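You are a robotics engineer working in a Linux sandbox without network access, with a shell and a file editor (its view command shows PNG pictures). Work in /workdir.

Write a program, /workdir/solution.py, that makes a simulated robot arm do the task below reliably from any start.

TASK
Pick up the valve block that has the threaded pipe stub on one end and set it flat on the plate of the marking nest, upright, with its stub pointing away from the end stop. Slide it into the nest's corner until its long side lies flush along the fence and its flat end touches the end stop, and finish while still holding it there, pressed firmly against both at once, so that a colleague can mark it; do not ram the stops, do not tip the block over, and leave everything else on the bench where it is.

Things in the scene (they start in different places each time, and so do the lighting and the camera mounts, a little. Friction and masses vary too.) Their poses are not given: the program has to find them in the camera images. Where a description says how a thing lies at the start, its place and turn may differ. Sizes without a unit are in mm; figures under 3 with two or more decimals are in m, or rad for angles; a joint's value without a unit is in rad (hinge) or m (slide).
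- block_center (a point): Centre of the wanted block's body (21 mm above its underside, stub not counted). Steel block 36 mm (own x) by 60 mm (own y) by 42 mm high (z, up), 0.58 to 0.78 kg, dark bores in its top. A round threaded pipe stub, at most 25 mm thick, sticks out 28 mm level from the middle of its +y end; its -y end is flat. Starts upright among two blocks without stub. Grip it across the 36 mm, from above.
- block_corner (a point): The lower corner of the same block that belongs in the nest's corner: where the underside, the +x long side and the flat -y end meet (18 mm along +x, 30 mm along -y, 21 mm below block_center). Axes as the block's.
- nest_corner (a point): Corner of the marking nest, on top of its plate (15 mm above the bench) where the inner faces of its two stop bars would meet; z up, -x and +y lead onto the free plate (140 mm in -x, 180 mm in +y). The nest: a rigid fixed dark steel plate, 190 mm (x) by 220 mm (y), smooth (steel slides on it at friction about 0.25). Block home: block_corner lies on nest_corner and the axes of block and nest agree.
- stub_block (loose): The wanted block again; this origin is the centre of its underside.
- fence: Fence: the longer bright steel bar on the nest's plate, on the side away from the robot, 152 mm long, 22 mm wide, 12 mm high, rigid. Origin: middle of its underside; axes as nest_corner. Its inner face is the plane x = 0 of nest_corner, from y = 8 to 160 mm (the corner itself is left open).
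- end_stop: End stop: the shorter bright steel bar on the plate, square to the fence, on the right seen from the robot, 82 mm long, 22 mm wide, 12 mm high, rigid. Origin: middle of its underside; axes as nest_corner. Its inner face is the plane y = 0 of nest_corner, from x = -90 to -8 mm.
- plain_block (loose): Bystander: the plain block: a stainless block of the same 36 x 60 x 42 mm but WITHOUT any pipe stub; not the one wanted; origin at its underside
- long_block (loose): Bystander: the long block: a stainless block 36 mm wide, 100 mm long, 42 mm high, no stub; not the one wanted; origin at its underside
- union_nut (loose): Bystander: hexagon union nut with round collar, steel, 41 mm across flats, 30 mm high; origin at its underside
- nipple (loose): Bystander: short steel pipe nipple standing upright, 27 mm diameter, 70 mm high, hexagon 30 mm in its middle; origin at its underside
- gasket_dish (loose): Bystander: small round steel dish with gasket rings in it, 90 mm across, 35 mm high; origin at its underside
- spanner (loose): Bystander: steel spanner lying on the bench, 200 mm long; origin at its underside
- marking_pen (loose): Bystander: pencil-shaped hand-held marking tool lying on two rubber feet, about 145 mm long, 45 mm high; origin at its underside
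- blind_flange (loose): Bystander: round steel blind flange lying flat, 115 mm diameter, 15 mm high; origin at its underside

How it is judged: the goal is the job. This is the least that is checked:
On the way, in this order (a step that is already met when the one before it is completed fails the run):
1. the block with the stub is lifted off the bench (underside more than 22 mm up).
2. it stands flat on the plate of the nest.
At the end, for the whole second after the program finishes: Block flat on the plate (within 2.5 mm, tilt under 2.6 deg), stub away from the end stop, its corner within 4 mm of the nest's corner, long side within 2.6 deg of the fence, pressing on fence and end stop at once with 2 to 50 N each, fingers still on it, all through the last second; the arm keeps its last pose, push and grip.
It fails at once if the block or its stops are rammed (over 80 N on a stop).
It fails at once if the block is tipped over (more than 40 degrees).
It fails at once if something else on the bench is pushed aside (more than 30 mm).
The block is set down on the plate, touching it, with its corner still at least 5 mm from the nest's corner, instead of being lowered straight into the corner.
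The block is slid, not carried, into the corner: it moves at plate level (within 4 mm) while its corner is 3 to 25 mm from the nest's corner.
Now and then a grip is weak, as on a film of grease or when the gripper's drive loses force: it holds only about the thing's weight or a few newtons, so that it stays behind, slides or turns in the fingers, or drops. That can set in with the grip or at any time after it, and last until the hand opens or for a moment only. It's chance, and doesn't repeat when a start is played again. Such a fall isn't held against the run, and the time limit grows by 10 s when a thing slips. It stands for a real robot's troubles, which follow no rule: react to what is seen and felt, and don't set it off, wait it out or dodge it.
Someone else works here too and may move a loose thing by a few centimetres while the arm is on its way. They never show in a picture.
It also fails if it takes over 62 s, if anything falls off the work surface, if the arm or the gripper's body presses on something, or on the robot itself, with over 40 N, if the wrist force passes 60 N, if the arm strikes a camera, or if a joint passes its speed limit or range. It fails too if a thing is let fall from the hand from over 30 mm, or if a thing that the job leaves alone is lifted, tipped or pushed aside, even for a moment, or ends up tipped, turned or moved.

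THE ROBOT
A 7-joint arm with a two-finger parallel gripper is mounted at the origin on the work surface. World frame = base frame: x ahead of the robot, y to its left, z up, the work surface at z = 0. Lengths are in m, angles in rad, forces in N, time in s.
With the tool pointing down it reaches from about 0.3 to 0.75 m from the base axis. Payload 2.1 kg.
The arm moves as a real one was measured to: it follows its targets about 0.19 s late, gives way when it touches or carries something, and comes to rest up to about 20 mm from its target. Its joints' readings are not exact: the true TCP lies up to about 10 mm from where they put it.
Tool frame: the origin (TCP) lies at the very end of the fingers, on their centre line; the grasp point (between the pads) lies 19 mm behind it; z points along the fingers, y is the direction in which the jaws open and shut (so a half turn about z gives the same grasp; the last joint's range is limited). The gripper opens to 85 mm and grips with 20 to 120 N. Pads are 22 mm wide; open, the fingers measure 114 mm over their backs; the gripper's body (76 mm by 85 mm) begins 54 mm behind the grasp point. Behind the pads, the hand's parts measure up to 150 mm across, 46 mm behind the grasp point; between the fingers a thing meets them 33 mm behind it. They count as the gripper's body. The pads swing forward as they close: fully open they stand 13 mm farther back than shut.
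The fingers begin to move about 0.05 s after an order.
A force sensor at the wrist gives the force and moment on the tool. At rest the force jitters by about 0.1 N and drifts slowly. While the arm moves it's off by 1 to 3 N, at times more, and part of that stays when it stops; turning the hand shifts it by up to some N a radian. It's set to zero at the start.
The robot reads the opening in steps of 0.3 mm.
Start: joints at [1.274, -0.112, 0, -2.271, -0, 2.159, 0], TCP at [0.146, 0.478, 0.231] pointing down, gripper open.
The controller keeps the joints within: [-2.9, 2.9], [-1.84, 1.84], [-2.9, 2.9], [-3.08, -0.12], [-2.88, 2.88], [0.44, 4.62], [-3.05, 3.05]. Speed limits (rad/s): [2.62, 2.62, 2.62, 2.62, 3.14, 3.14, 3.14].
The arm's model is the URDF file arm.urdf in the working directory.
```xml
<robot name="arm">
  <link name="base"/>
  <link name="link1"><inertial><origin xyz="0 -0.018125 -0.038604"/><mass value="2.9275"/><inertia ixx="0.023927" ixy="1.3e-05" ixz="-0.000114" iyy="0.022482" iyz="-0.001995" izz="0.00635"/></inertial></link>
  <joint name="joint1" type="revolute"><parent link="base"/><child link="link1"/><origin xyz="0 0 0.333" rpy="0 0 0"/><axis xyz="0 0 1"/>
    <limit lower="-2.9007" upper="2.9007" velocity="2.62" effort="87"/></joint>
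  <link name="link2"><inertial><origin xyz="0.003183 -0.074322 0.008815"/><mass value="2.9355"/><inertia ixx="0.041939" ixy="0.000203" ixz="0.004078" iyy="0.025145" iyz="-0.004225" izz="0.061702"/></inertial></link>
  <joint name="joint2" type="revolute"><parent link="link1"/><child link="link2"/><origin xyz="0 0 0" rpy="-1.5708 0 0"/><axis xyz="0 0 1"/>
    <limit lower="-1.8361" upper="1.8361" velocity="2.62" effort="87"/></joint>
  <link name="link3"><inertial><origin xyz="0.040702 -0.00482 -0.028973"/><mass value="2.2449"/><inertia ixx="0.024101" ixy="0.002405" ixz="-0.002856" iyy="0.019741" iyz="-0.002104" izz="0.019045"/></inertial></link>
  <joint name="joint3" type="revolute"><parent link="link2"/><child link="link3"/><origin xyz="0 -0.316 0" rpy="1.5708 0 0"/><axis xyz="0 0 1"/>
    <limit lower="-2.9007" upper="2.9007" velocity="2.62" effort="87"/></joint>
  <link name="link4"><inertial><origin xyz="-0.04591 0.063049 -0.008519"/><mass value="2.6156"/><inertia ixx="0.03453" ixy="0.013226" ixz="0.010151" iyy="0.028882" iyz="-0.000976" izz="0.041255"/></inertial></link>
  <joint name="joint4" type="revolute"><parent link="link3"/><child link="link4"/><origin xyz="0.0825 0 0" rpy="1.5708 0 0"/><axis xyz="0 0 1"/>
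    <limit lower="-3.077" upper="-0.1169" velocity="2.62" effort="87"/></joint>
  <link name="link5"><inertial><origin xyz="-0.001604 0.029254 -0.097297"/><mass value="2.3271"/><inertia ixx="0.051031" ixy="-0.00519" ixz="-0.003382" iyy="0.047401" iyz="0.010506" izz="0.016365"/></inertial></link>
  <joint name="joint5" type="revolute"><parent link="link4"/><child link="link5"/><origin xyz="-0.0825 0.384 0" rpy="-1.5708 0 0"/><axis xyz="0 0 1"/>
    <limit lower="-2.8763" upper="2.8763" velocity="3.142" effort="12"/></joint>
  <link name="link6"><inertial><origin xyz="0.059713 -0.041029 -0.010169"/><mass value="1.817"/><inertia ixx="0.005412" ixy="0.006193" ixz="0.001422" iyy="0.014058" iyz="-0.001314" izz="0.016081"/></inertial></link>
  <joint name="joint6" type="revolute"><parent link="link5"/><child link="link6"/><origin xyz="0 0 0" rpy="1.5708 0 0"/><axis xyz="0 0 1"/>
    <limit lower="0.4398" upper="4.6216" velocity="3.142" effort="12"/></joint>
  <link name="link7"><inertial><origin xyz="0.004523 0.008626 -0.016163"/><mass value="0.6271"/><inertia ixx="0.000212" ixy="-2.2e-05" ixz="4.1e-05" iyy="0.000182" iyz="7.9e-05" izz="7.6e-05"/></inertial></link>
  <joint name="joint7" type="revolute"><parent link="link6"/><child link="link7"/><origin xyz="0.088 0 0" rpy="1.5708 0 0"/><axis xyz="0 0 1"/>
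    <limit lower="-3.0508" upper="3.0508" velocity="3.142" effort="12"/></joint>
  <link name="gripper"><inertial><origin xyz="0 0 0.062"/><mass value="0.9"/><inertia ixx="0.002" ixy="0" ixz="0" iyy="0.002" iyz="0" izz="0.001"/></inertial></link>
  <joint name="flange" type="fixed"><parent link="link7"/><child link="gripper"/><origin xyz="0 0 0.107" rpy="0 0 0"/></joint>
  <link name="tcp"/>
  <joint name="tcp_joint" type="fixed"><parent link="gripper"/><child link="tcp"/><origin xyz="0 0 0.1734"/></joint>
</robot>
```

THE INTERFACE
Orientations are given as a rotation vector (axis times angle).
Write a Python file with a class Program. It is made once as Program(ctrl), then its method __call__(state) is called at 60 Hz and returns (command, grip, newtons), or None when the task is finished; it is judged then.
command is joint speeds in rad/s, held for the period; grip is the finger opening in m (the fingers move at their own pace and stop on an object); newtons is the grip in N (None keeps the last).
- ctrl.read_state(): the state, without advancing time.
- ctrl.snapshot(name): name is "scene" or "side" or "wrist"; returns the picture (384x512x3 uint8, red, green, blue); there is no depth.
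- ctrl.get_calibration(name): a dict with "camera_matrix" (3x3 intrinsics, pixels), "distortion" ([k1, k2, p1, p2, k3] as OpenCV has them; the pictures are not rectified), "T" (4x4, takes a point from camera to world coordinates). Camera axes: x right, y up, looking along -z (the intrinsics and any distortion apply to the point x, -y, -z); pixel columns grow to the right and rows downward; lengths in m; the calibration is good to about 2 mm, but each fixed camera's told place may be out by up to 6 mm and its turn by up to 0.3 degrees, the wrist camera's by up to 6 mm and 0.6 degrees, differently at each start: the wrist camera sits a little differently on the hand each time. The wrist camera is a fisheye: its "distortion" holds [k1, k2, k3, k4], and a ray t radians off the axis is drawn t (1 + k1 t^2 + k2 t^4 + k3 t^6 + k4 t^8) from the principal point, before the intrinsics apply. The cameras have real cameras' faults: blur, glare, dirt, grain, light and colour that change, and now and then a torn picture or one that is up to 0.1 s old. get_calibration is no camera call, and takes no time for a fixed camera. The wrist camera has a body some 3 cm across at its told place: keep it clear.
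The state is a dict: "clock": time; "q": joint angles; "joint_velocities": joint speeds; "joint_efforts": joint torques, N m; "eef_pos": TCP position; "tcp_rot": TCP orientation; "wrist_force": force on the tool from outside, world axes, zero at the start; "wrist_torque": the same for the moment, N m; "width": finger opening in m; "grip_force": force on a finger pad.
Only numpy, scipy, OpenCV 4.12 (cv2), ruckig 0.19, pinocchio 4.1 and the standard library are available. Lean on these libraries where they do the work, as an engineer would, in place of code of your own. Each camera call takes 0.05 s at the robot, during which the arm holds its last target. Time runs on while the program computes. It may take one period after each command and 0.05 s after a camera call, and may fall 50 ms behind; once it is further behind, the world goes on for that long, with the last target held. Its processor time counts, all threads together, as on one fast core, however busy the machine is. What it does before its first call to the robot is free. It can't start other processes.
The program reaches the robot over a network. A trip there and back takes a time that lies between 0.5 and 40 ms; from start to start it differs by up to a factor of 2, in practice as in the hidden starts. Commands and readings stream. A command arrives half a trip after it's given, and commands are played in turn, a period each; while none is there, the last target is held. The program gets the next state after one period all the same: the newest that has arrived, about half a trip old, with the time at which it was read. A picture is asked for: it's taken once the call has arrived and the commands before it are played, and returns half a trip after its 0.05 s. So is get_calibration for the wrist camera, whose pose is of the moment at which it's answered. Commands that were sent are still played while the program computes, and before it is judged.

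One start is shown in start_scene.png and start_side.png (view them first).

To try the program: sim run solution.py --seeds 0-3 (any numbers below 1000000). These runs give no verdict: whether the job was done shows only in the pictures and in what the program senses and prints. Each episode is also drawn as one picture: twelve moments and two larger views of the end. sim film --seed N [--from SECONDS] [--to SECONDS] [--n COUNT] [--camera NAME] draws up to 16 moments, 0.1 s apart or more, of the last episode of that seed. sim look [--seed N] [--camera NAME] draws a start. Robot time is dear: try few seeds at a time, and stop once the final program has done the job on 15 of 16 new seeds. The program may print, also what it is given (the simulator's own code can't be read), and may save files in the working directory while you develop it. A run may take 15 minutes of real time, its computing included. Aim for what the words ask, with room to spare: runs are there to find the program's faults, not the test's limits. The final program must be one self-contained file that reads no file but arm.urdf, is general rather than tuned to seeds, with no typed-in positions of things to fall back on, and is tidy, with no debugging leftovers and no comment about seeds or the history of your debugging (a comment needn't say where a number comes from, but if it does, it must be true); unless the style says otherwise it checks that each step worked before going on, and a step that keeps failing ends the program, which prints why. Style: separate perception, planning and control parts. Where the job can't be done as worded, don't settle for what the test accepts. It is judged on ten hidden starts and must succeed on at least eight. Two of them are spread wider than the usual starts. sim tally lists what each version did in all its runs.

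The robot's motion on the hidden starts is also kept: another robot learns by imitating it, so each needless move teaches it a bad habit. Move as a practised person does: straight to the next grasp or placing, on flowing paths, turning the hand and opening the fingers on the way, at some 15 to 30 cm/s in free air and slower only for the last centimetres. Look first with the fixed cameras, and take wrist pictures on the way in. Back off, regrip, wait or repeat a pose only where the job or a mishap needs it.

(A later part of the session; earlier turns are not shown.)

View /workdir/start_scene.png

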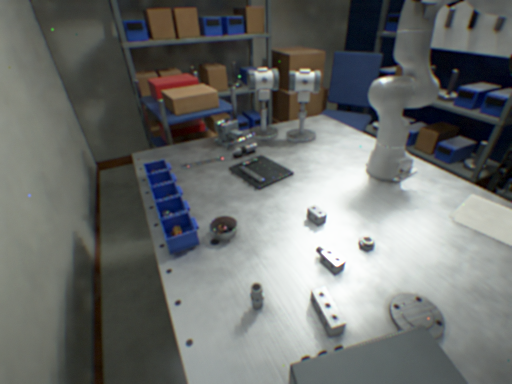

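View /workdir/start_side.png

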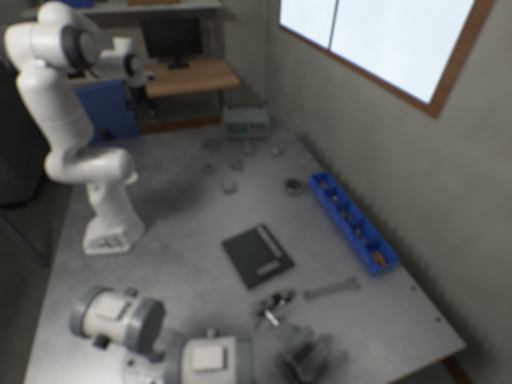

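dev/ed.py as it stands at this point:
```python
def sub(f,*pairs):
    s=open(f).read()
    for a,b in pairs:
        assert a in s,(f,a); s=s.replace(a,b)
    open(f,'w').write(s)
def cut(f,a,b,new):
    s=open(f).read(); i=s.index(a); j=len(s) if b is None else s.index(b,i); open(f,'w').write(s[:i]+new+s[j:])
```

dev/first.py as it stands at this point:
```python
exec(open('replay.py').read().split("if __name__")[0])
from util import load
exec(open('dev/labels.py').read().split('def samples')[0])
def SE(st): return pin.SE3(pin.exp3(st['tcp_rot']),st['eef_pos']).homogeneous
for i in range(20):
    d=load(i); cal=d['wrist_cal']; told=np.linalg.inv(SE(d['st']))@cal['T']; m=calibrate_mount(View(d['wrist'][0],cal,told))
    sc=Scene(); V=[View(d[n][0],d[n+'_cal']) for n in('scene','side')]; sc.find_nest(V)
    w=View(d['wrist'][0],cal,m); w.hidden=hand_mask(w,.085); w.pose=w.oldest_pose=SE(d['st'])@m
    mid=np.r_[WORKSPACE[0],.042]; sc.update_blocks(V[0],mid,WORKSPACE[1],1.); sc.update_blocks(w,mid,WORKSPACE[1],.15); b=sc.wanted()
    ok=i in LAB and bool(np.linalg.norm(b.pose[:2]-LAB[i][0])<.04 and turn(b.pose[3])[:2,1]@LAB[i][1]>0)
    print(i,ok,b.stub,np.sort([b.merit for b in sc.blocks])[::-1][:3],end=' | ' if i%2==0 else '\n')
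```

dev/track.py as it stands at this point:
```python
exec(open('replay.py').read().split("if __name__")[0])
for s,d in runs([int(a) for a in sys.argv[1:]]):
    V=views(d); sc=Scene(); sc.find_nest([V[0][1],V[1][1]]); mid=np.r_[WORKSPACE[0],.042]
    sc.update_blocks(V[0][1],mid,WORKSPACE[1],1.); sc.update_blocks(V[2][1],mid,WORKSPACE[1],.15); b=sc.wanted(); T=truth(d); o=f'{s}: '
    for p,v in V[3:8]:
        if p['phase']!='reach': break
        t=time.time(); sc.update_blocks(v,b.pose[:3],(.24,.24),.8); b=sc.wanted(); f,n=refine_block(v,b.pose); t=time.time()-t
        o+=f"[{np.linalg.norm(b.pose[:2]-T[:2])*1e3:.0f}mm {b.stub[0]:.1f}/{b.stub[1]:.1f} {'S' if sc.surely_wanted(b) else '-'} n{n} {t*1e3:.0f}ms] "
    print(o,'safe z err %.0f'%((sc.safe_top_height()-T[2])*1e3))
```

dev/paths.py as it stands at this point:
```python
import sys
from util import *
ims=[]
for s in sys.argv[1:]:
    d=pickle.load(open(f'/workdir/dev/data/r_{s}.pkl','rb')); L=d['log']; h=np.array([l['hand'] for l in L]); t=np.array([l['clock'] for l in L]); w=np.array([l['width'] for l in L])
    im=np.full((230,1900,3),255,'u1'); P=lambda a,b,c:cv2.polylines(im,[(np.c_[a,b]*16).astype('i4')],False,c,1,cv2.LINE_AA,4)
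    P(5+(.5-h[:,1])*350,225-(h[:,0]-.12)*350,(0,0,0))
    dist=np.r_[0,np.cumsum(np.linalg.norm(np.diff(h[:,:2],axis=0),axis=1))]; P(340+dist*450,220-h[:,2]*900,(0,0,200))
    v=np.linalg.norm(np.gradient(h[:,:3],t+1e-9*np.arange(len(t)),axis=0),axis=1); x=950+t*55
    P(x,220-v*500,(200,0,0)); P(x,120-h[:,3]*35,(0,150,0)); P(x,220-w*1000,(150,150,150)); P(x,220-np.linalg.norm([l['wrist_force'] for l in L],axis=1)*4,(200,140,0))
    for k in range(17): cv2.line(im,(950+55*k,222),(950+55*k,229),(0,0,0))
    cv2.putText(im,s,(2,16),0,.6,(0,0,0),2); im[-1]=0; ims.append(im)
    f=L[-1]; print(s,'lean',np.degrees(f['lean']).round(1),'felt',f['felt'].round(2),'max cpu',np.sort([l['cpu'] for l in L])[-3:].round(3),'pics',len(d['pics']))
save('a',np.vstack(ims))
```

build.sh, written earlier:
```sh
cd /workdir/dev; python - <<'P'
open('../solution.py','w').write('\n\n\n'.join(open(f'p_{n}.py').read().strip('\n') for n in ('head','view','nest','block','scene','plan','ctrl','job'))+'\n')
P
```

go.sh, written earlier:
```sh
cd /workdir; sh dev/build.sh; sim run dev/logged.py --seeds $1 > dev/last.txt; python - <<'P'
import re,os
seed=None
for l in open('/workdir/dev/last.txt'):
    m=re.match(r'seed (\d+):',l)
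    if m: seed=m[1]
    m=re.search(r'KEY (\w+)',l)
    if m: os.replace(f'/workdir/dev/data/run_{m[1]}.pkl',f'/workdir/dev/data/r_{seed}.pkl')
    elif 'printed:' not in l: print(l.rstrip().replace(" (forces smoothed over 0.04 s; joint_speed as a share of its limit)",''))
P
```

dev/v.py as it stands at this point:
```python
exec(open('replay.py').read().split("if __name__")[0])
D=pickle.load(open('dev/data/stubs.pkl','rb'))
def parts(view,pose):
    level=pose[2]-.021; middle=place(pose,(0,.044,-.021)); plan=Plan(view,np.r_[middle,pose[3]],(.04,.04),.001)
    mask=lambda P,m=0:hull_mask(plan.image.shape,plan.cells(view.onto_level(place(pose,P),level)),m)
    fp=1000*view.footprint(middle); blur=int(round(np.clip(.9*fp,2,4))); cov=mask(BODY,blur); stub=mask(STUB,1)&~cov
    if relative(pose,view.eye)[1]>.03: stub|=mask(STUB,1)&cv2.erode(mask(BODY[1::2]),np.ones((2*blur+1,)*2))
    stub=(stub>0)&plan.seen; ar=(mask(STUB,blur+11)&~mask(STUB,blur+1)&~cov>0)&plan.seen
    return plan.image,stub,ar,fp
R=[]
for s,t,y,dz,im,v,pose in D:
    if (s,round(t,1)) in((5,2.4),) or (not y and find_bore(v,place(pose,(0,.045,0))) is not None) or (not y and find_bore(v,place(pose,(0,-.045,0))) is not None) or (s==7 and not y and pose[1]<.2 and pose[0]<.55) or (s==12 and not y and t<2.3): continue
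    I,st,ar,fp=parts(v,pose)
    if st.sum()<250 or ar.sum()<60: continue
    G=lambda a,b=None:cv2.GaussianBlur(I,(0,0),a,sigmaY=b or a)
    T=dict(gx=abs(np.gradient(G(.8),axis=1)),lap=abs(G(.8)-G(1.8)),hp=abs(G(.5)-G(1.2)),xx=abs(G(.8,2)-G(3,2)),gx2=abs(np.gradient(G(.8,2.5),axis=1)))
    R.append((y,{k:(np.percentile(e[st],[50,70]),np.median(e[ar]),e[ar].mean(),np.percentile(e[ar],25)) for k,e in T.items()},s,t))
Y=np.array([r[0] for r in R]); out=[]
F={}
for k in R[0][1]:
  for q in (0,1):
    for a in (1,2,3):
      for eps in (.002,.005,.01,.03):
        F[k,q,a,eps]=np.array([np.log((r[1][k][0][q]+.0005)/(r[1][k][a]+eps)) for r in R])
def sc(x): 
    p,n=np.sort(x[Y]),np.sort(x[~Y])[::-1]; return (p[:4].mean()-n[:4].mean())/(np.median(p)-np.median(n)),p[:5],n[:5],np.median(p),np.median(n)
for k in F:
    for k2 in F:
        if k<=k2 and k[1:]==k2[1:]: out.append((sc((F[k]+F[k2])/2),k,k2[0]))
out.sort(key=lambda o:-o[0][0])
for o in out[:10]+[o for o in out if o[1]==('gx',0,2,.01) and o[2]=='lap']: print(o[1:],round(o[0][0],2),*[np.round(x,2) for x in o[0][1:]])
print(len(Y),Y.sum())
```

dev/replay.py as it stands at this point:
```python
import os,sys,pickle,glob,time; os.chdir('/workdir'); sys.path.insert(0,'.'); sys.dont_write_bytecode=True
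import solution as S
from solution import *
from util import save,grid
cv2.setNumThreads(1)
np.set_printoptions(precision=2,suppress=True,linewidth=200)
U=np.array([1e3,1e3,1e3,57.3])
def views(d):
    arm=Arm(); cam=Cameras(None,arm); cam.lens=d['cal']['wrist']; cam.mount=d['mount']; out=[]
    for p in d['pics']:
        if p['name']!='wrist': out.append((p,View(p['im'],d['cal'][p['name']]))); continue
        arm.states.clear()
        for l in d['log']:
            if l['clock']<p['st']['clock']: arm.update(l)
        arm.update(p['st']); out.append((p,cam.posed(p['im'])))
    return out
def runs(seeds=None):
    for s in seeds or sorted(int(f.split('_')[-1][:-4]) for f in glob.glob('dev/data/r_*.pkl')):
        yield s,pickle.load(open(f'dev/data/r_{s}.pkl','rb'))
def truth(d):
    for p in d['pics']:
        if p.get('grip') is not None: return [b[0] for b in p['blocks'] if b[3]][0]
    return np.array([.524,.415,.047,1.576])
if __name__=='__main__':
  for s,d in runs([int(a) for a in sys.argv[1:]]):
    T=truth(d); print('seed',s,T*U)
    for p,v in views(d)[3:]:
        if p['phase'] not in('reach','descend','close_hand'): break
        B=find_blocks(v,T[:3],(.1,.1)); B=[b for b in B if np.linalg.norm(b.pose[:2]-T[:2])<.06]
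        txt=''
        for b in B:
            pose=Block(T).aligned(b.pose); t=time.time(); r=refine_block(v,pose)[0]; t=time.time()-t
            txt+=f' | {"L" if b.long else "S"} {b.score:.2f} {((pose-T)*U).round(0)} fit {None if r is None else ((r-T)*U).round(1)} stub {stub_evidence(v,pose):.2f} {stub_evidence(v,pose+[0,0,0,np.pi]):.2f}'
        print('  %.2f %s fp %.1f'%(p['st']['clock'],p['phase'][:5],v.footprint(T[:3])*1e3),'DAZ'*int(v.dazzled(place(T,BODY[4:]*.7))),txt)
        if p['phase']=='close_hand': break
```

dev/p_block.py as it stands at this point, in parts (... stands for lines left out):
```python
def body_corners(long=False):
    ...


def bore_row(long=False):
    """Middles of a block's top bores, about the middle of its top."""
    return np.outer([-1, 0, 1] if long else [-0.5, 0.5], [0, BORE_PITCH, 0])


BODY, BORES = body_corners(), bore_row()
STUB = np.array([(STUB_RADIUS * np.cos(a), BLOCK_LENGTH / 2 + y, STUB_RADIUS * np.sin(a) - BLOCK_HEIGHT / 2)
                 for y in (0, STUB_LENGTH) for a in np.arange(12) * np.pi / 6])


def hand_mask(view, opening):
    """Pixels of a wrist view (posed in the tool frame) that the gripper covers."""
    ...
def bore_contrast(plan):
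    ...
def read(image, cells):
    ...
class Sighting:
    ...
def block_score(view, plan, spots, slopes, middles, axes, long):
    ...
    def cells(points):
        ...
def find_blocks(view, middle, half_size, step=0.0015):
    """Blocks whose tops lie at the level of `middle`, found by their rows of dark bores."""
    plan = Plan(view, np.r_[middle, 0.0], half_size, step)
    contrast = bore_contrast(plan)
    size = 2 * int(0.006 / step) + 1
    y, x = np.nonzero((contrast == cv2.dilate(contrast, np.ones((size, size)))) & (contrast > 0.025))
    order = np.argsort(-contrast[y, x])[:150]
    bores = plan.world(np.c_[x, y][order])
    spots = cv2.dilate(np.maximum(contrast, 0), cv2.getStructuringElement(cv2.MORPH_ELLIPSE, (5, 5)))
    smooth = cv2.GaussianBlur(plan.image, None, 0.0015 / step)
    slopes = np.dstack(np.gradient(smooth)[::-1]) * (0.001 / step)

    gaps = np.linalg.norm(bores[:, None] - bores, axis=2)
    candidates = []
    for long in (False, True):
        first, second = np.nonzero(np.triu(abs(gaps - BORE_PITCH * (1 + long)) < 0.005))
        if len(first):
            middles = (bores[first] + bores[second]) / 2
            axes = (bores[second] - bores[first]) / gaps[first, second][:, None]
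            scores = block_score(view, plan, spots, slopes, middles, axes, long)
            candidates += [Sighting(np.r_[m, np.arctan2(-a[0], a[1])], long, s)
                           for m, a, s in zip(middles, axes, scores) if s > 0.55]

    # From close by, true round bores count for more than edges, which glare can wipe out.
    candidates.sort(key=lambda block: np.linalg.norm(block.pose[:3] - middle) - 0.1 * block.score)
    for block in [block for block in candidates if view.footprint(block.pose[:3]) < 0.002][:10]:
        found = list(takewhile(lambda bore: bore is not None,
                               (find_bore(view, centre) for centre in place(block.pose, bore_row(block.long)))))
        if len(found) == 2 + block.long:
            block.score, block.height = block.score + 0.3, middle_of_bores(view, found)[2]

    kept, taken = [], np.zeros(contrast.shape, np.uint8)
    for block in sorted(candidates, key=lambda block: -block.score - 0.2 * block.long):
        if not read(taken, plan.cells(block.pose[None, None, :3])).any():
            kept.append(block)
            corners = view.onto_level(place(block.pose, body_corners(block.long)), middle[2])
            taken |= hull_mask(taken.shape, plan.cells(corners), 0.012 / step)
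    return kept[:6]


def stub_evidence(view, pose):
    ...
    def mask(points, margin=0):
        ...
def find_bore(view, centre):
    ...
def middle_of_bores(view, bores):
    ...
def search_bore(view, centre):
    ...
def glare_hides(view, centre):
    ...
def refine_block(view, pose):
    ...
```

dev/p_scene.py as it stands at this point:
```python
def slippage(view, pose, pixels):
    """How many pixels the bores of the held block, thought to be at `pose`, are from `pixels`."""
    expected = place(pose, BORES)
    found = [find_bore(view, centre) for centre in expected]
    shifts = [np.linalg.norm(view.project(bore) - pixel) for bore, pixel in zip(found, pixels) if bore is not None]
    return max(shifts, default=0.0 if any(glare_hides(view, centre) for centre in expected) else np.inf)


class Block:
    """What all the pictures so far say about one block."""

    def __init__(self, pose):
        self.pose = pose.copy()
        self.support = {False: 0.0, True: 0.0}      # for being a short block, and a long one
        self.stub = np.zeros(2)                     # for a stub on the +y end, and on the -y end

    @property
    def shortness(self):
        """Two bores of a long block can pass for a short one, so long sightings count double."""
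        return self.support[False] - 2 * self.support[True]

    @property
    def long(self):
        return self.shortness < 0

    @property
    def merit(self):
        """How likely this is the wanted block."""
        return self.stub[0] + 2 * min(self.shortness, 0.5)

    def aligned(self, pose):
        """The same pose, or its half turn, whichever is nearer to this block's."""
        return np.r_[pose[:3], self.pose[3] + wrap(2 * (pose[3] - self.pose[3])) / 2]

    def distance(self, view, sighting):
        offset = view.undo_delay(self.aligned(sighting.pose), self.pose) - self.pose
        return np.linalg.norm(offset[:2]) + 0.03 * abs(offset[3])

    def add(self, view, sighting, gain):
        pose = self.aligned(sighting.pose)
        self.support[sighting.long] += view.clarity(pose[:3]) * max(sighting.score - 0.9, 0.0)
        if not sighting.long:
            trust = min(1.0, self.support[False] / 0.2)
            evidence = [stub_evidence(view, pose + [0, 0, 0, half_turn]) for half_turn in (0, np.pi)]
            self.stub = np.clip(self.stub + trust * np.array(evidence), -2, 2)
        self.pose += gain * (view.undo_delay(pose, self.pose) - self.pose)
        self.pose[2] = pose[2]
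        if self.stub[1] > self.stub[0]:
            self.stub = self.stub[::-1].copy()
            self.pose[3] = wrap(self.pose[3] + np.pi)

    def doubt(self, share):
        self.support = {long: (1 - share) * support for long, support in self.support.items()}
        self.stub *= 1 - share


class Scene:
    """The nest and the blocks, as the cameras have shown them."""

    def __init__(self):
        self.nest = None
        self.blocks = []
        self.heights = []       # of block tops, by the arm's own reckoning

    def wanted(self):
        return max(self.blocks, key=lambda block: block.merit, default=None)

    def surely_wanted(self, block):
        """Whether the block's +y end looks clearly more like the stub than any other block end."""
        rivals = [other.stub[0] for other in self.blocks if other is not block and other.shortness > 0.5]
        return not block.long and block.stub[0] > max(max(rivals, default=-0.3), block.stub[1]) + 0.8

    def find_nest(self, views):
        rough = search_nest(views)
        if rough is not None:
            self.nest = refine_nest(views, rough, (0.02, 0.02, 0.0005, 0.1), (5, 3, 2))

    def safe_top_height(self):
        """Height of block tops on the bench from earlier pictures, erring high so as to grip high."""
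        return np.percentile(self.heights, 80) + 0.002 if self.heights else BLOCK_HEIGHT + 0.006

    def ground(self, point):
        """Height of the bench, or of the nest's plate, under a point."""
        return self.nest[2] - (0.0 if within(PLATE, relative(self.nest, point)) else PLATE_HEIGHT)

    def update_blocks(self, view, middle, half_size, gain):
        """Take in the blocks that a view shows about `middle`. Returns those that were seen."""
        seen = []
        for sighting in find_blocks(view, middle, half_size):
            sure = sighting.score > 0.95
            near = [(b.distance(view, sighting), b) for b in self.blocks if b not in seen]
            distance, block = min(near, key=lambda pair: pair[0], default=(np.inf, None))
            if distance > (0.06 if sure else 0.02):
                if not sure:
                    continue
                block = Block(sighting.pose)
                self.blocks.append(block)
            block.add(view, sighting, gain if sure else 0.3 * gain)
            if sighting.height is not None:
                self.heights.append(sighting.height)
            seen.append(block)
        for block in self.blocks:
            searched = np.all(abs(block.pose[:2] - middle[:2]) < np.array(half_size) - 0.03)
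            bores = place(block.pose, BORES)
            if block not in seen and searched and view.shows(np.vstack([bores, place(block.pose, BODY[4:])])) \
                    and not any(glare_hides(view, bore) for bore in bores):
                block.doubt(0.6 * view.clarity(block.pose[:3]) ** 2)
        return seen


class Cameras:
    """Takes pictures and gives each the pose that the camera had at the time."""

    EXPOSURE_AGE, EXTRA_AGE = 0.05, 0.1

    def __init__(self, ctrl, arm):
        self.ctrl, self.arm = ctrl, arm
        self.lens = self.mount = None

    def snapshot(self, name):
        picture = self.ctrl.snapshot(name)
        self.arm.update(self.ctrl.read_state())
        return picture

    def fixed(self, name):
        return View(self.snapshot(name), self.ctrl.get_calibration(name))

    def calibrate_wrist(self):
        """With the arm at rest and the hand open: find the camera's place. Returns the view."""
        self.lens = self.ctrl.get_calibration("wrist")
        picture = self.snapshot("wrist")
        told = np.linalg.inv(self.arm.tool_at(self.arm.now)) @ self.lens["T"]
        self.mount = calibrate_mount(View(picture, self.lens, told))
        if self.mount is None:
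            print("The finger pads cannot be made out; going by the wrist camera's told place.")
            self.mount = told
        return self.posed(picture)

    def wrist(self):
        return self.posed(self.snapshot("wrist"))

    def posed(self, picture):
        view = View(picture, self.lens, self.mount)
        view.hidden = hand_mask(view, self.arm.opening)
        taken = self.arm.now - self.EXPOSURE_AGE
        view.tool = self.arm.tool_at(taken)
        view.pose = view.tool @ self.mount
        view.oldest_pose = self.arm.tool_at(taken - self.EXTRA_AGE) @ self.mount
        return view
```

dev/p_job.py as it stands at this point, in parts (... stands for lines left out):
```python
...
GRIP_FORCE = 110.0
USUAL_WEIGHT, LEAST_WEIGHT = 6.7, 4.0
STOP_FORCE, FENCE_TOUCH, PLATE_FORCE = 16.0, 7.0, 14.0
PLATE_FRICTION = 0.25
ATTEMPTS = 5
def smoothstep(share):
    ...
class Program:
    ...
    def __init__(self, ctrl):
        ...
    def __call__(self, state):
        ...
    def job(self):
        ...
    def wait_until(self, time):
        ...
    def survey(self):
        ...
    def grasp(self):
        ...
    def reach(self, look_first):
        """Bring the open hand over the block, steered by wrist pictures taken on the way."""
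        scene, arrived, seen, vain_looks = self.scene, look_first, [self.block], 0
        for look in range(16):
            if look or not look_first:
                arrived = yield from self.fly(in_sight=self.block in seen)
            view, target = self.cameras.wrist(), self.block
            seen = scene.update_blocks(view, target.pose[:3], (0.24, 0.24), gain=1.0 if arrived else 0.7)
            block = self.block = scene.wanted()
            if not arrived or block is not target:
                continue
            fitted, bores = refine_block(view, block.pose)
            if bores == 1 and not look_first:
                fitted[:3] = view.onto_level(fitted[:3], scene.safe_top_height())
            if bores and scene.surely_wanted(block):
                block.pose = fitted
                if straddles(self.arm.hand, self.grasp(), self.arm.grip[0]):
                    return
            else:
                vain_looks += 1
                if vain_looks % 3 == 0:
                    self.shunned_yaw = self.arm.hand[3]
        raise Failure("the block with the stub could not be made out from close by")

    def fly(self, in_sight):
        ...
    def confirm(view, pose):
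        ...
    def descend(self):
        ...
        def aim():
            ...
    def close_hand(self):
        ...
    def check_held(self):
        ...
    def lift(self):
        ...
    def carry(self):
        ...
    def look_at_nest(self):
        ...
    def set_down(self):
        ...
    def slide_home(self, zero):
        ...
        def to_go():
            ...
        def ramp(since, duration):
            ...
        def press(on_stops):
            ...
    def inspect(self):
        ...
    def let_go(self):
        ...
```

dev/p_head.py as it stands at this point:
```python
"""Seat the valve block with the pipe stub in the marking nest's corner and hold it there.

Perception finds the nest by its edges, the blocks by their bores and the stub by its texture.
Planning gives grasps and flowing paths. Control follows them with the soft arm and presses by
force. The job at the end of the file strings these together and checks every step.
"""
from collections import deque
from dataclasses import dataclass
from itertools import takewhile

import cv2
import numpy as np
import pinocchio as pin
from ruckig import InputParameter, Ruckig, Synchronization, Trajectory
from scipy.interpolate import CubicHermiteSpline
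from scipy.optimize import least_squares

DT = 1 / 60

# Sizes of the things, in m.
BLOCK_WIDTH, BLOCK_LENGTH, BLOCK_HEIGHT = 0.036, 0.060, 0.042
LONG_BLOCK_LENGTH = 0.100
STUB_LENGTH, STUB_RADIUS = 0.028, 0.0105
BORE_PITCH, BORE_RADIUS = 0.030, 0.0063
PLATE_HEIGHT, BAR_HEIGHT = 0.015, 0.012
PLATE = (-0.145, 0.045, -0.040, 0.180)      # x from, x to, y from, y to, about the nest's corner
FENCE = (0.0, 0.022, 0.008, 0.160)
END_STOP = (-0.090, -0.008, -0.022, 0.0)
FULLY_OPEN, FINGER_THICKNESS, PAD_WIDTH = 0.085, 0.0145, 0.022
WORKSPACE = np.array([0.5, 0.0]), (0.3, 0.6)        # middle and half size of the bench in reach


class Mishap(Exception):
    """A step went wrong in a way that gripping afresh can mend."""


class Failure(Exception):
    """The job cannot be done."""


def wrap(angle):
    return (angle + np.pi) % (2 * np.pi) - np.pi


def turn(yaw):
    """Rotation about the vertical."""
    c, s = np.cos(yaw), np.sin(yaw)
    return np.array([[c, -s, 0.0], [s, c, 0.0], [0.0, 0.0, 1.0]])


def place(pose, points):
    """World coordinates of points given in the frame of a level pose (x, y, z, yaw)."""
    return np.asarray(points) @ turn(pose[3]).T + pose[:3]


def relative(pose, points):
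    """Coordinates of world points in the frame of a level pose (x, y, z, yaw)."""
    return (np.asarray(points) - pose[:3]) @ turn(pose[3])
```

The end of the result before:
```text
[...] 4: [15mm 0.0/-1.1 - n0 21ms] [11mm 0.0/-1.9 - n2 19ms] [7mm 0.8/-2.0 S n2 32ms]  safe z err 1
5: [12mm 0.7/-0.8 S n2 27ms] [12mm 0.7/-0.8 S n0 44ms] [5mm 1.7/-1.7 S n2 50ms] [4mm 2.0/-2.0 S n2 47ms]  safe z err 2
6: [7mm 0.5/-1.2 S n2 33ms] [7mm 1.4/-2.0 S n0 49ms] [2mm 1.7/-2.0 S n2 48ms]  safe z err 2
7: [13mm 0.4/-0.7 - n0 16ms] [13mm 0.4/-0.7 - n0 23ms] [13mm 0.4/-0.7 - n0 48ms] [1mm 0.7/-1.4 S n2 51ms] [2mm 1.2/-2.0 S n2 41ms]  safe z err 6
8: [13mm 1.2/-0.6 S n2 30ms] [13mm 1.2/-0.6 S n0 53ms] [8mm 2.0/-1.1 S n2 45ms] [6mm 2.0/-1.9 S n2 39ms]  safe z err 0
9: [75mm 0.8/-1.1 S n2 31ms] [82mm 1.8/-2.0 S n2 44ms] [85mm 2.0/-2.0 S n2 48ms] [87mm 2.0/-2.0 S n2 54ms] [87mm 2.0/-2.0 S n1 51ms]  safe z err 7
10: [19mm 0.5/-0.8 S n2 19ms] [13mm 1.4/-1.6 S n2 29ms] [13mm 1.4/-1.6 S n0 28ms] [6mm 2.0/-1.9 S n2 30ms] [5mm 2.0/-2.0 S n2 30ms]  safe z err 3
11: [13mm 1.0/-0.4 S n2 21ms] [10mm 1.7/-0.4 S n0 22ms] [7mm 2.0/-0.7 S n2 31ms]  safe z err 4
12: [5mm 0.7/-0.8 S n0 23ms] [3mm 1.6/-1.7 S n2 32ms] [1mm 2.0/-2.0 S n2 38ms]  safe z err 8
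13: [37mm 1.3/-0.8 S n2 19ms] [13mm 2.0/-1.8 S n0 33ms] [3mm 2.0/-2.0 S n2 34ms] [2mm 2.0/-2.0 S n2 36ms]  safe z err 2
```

```bash
cd /workdir/dev; cat > v.py <<'E'
exec(open('replay.py').read().split("if __name__")[0])
for s,d in runs([1]):
    V=views(d); sc=Scene(); sc.find_nest([V[0][1],V[1][1]]); mid=np.r_[WORKSPACE[0],.042]
    sc.update_blocks(V[0][1],mid,WORKSPACE[1],1.); sc.update_blocks(V[2][1],mid,WORKSPACE[1],.15); b=sc.wanted()
    for p,v in V[3:6]:
        print([((x.pose*U).round(),x.long,round(float(x.score),2),round(stub_evidence(v,x.pose),2),round(stub_evidence(v,x.pose+[0,0,0,np.pi]),2)) for x in find_blocks(v,b.pose[:3],(.24,.24))])
        sc.update_blocks(v,b.pose[:3],(.24,.24),.8)
        for x in sc.blocks: print('   ',x.pose*U,x.support,x.stub,x.merit)
ims=[cv2.resize(p['im'][130:300,130:380],None,fx=2.5,fy=2.5) for p,v in V[3:6]]; save('a',grid(ims,3))
E
OMP_NUM_THREADS=1 python v.py
```

View /workdir/dev/a.png

```text
[(array([ 630.,  189.,   42., -166.]), False, 1.59, np.float64(0.11), np.float64(-0.37)), (array([ 415.,  501.,   42., -105.]), True, 0.58, np.float64(-0.35), np.float64(-0.52)), (array([390., 238.,  42., -16.]), False, 0.76, np.float64(-0.38), np.float64(-0.35)), (array([ 380.,  436.,   42., -153.]), False, 0.57, np.float64(-0.77), np.float64(0.17))]
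    [ 595.06  393.75   42.   -117.36] {False: np.float64(1.0289061525215686), True: 0.0} [ 0.37 -1.02] 1.3675799988005677
    [ 626.18  189.11   42.   -165.92] {False: np.float64(0.3606829212549546), True: np.float64(0.5224129775809229)} [ 0.11 -0.37] -1.2537776658702855
    [ 469.85  128.47   42.   -142.49] {False: np.float64(0.5316405422455562), True: 0.0} [-0.43 -0.77] 0.5712609382340355
    [736.25 332.25  42.   138.82] {False: np.float64(0.10689844794268623), True: np.float64(0.0)} [-0.25 -0.44] -0.03427103040296123
[(array([ 616.,  385.,   42., -115.]), True, 1.47, np.float64(-0.0), np.float64(-0.64)), (array([624., 193.,  42.,  18.]), False, 1.33, np.float64(-0.27), np.float64(0.02)), (array([439., 466.,  42., 166.]), True, 0.86, np.float32(-0.13), np.float64(-0.25)), (array([393., 236.,  42., 107.]), False, 1.0, np.float64(-0.79), np.float64(-0.86)), (array([605., 589.,  42., 130.]), True, 0.74, np.float64(-0.22), np.float64(0.0))]
    [ 603.52  395.08   42.   -112.41] {False: np.float64(1.0289061525215686), True: np.float64(0.5701632199800207)} [ 0.37 -1.02] 0.14473942392362182
    [ 624.09  192.02   42.   -162.45] {False: np.float64(0.6683691045955855), True: np.float64(0.5224129775809229)} [ 0.14 -0.64] -0.6139912448371666
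    [ 469.85  128.47   42.   -142.49] {False: np.float64(0.5316405422455562), True: 0.0} [-0.43 -0.77] 0.5712609382340355
    [736.25 332.25  42.   138.82] {False: np.float64(0.10689844794268623), True: np.float64(0.0)} [-0.25 -0.44] -0.03427103040296123
    [393.31 236.25  42.   107.36] {False: np.float64(0.10313889385284603), True: 0.0} [-0.41 -0.44] -0.20253018067930617
[(array([595., 387.,  42.,  61.]), False, 1.99, np.float32(-0.88), np.float64(0.76)), (array([ 615.,  191.,   42., -164.]), False, 1.55, np.float64(0.1), np.float64(-0.73)), (array([733., 522.,  42.,  71.]), True, 1.08, np.float64(-0.55), np.float64(0.05)), (array([ 589.,  525.,   42., -101.]), True, 0.91, np.float32(-0.34), np.float32(-0.57)), (array([796., 553.,  42., -71.]), False, 1.03, np.float64(-0.01), np.float64(-0.01)), (array([401., 238.,  42.,  97.]), False, 0.88, np.float64(-0.49), np.float64(-0.81))]
    [ 597.37  388.74   42.   -117.4 ] {False: np.float64(2.120029193493509), True: np.float64(0.5701632199800207)} [ 1.13 -1.89] 2.130913332133901
    [ 617.79  189.51   42.   -163.54] {False: np.float64(1.2441629303326474), True: np.float64(0.5224129775809229)} [ 0.24 -1.37] 0.6367258611396256
    [ 469.85  128.47   42.   -142.49] {False: np.float64(0.5316405422455562), True: 0.0} [-0.43 -0.77] 0.5712609382340355
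    [736.25 332.25  42.   138.82] {False: np.float64(0.10689844794268623), True: np.float64(0.0)} [-0.25 -0.44] -0.03427103040296123
    [394.58 235.76  42.   104.92] {False: np.float64(0.10313889385284603), True: 0.0} [-0.66 -0.86] -0.45672614000580536
    [732.52 521.83  42.    71.08] {False: 0.0, True: np.float64(0.1809968484935317)} [0. 0.] -0.7239873939741268
    [796.27 552.58  42.   -70.72] {False: np.float64(0.09126355119754014), True: 0.0} [-0. -0.] 0.18003559592877177
```

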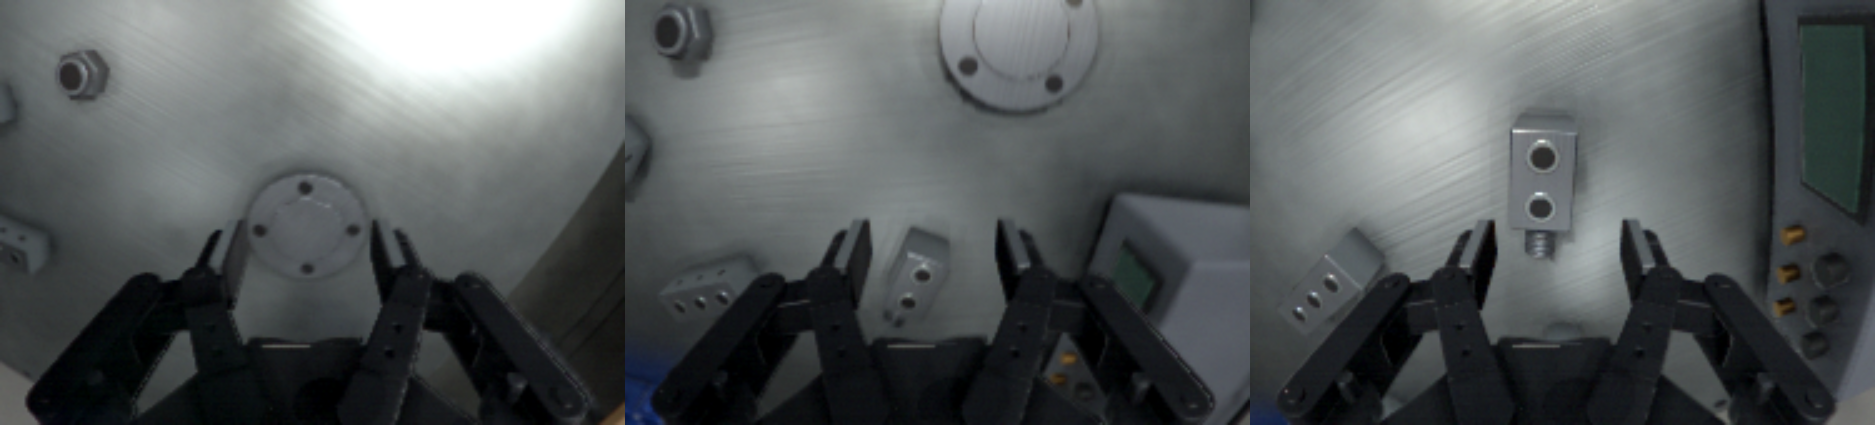

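```bash
cd /workdir/dev; cat > v.py <<'E'
exec(open('replay.py').read().split("if __name__")[0])
rec=[]; orig=S.block_score
def spy(view,plan,spots,slopes,middles,axes,long):
    s=orig(view,plan,spots,slopes,middles,axes,long); rec.append((long,middles,s)); return s
S.block_score=spy
out={'stub':[],'long':[]}
for s,d in runs():
    last=[p for p in d['pics'] if p['phase']=='reach' and 'blocks' in p and p['st']['clock']<5][-1]['blocks']
    T=[b[0] for b in last if b[3]][0]; Lg=max(last,key=lambda b:b[1][True])[0]
    for p,v in views(d):
        if p['name']=='side': continue
        if p['phase'] in('descend','close_hand') or p['st']['clock']>4: break
        for k,P in (('stub',T),('long',Lg)):
            if not v.shows(place(P,bore_row(True))): continue
            rec.clear(); find_blocks(v,np.r_[P[:2],.042],(.12,.12)); b={False:0,True:0}
            for long,m,sc in rec:
                n=np.linalg.norm(m[:,:2]-P[:2],axis=1)<.05
                if n.any(): b[long]=sc[n].max()
            if max(b.values())>1: out[k].append(b[True]-b[False])
for k in out: print(k,np.sort(out[k]))
E
OMP_NUM_THREADS=1 python v.py
```

```text
stub [-1.63 -1.42 -1.4  -1.29 -1.28 -1.26 -1.25 -1.22 -1.12 -1.04 -0.98 -0.98 -0.96 -0.96 -0.95 -0.93 -0.9  -0.89 -0.87 -0.87 -0.87 -0.8  -0.79 -0.79 -0.77 -0.75 -0.72 -0.69 -0.67 -0.66 -0.65 -0.64 -0.62
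 -0.6  -0.58 -0.57 -0.55 -0.54 -0.53 -0.51 -0.49 -0.48 -0.45 -0.44 -0.43 -0.41 -0.4  -0.4  -0.38 -0.38 -0.38 -0.35 -0.35 -0.33 -0.32 -0.31 -0.29 -0.28 -0.27 -0.27 -0.27 -0.26 -0.26 -0.24 -0.23 -0.21
 -0.2  -0.08  0.1 ]
long [-0.95 -0.8  -0.77 -0.72 -0.65 -0.48 -0.47 -0.21 -0.07 -0.02 -0.02  0.    0.    0.    0.01  0.01  0.01  0.02  0.02  0.03  0.04  0.06  0.07  0.07  0.08  0.08  0.09  0.09  0.1   0.11  0.11  0.11  0.12
  0.12  0.13  0.13  0.13  0.13  0.13  0.14  0.14  0.14  0.14  0.14  0.15  0.15  0.15  0.15  0.15  0.15  0.16  0.16  0.17  0.17  0.18  0.18  0.18  0.19  0.19  0.2   0.2   0.21  0.23  0.23  0.23  0.24
  0.26  0.27  0.31  0.33  0.35]
```

```bash
cd /workdir/dev; python - <<'E'
from ed import *
sub('p_block.py',("- 0.2 * block.long","- 0.12 * block.long"),
("    return kept[:6]","    # At the rim of the search a long block may have been cut short.\n    return [block for block in kept if np.all(abs(block.pose[:2] - middle[:2]) < np.array(half_size) - RIM)]"),
("BODY, BORES =","RIM = 0.05\nBODY, BORES ="))
sub('p_scene.py',("np.array(half_size) - 0.03)","np.array(half_size) - RIM - 0.03)"),("so long sightings count double","so long sightings count for more"),("- 2 * self.support[True]","- 1.5 * self.support[True]"))
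sub('p_job.py',("(0.24, 0.24)","(0.3, 0.3)"))
sub('p_head.py',("np.array([0.5, 0.0]), (0.3, 0.6) ","np.array([0.53, 0.0]), (0.3, 0.58)"))
sub('track.py',("(.24,.24)","(.3,.3)"))
E
sh build.sh; export OMP_NUM_THREADS=1; python first.py | grep -c True; python first.py | grep False; python track.py; sh go.sh 7,9,14-19 2>&1 | grep -v drawn; python paths.py 7 9 14 15 16 17 18 19
```

View /workdir/dev/a.png

```text
10
14 False [ 0.01 -0.53] [0.91 0.11 0.02] | 15 True [ 0.63 -0.77] [ 1.63  0.43 -0.09]
0: [4mm 0.8/-0.6 S n0 52ms] [6mm 1.8/-1.2 S n0 53ms] [1mm 2.0/-1.8 S n2 60ms]  safe z err 4
1: [4mm 0.4/-1.0 - n0 24ms] [8mm 0.7/-1.8 S n2 44ms] [5mm 1.4/-2.0 S n2 53ms] [5mm 2.0/-2.0 S n2 61ms]  safe z err 2
2: [20mm 0.8/-0.7 S n2 31ms] [20mm 0.8/-0.7 S n0 49ms] [3mm 1.8/-1.1 S n2 55ms] [4mm 2.0/-1.5 S n2 53ms]  safe z err 1
3: [25mm 1.3/-0.9 S n0 52ms] [20mm 2.0/-1.6 S n2 64ms] [4mm 2.0/-2.0 S n2 67ms]  safe z err 2
4: [15mm 0.0/-1.1 - n0 24ms] [11mm 0.0/-1.9 - n2 25ms] [7mm 0.8/-2.0 S n2 46ms]  safe z err 1
5: [12mm 0.7/-0.8 S n2 33ms] [12mm 0.7/-0.8 S n0 51ms] [5mm 1.7/-1.7 S n2 58ms] [4mm 2.0/-2.0 S n2 54ms]  safe z err 2
6: [7mm 0.5/-1.2 S n2 42ms] [7mm 1.4/-2.0 S n0 61ms] [2mm 1.7/-2.0 S n2 62ms]  safe z err 2
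7: [13mm 0.4/-0.7 - n0 24ms] [13mm 0.4/-0.7 - n0 26ms] [11mm 0.5/-1.2 S n0 48ms] [1mm 0.6/-1.9 S n2 64ms] [2mm 1.1/-2.0 S n2 55ms]  safe z err 6
8: [13mm 1.2/-0.6 S n2 36ms] [13mm 1.2/-0.6 S n0 57ms] [8mm 2.0/-1.1 S n2 57ms] [6mm 2.0/-1.9 S n2 53ms]  safe z err 0
9: [75mm 0.8/-1.1 S n2 37ms] [82mm 1.8/-2.0 S n2 53ms] [85mm 2.0/-2.0 S n2 61ms] [87mm 2.0/-2.0 S n2 65ms] [87mm 2.0/-2.0 S n1 64ms]  safe z err 7
10: [6mm 0.5/-1.0 S n2 35ms] [7mm 1.5/-1.7 S n2 51ms] [7mm 1.5/-1.7 S n0 43ms] [6mm 2.0/-2.0 S n2 56ms] [5mm 2.0/-2.0 S n2 56ms]  safe z err 3
11: [13mm 1.0/-0.4 S n2 37ms] [10mm 1.7/-0.4 S n0 39ms] [7mm 2.0/-0.7 S n2 55ms]  safe z err 4
12: [5mm 0.7/-0.8 S n0 37ms] [3mm 1.6/-1.7 S n2 51ms] [1mm 2.0/-2.0 S n2 52ms]  safe z err 8
13: [37mm 1.3/-0.8 S n2 33ms] [13mm 2.0/-1.8 S n0 47ms] [3mm 2.0/-2.0 S n2 57ms] [2mm 2.0/-2.0 S n2 58ms]  safe z err 2
seed 7: ran (14.79 s, 0.27 s of it while the program computed)
  peaks: {'wrist_N': 22.58, 'joint_speed': 0.35}
    Seated at 13.4 s, pushing 14 N toward the fence and 16 N toward the end stop; seen 5.5 mm and 0.6 deg from home.
seed 9: ran (15.49 s, 0.3 s of it while the program computed)
  peaks: {'wrist_N': 24.82, 'joint_speed': 0.38}; upsets: ['stub_block was moved 22 mm at 1.9 s']
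    At 7.4 s the block had moved in the fingers.
    At 11.4 s the block had moved in the fingers.
    Seated at 14.1 s, pushing 16 N toward the fence and 16 N toward the end stop; seen 2.1 mm and 0.4 deg from home.
seed 14: ran (11.93 s, 0.25 s of it while the program computed)
  peaks: {'wrist_N': 22.77, 'joint_speed': 0.31}
    Seated at 10.6 s, pushing 15 N toward the fence and 15 N toward the end stop; seen 1.9 mm and 0.2 deg from home.
seed 15: ran (12.07 s, 0.28 s of it while the program computed)
  peaks: {'wrist_N': 25.52, 'joint_speed': 0.45}
    Seated at 10.7 s, pushing 17 N toward the fence and 16 N toward the end stop; seen 0.6 mm and 0.3 deg from home.
seed 16: ran (11.01 s, 0.25 s of it while the program computed)
  peaks: {'wrist_N': 23.82, 'joint_speed': 0.67}; upsets: ['stub_block was moved 20 mm at 1.8 s']
    Seated at 9.7 s, pushing 16 N toward the fence and 16 N toward the end stop; seen 1.9 mm and 0.2 deg from home.
seed 17: ran (11.9 s, 0.23 s of it while the program computed)
  peaks: {'wrist_N': 22.38, 'joint_speed': 0.25}
    Seated at 10.5 s, pushing 15 N toward the fence and 15 N toward the end stop; seen 3.0 mm and 0.1 deg from home.
seed 18: ran (11.83 s, 0.28 s of it while the program computed)
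  peaks: {'wrist_N': 22.7, 'joint_speed': 0.32}; upsets: ['stub_block was moved 35 mm at 1.7 s']
    Seated at 10.5 s, pushing 15 N toward the fence and 16 N toward the end stop; seen 4.7 mm and 0.0 deg from home.
seed 19: ran (11.13 s, 0.28 s of it while the program computed)
  peaks: {'wrist_N': 21.57, 'joint_speed': 0.24}
    Seated at 9.8 s, pushing 14 N toward the fence and 14 N toward the end stop; seen 1.8 mm and 0.3 deg from home.
8 run
7 lean [-0.2 -0.4  0.1] felt [ 14.73 -16.1  -13.12  -0.2   -0.21  -0.03] max cpu [0.067 0.07  0.416] pics 14
9 lean [-0.6 -0.6  0. ] felt [ 15.75 -15.81 -15.84  -0.21  -0.31   0.17] max cpu [0.061 0.067 0.476] pics 16
14 lean [-0.8 -0.9  0.1] felt [ 15.07 -15.09 -14.8   -0.14  -0.24  -0.22] max cpu [0.064 0.073 0.404] pics 12
15 lean [-2.1 -1.4  0. ] felt [ 17.21 -15.83 -16.29  -0.29  -0.18  -0.08] max cpu [0.069 0.073 0.439] pics 10
16 lean [-2.3 -0.5 -0. ] felt [ 16.28 -15.75 -15.48  -0.25  -0.25   0.12] max cpu [0.042 0.057 0.358] pics 11
17 lean [-0.7 -0.9 -0.1] felt [ 14.6  -15.27 -13.88  -0.16  -0.26  -0.06] max cpu [0.06  0.069 0.335] pics 12
18 lean [ 0.  -0.6  0.1] felt [ 14.65 -15.94 -14.19  -0.32  -0.14  -0.03] max cpu [0.035 0.054 0.394] pics 10
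19 lean [-0.7 -0.8  0.5] felt [ 14.33 -14.55 -13.19  -0.13  -0.21   0.15] max cpu [0.047 0.076 0.412] pics 10
```

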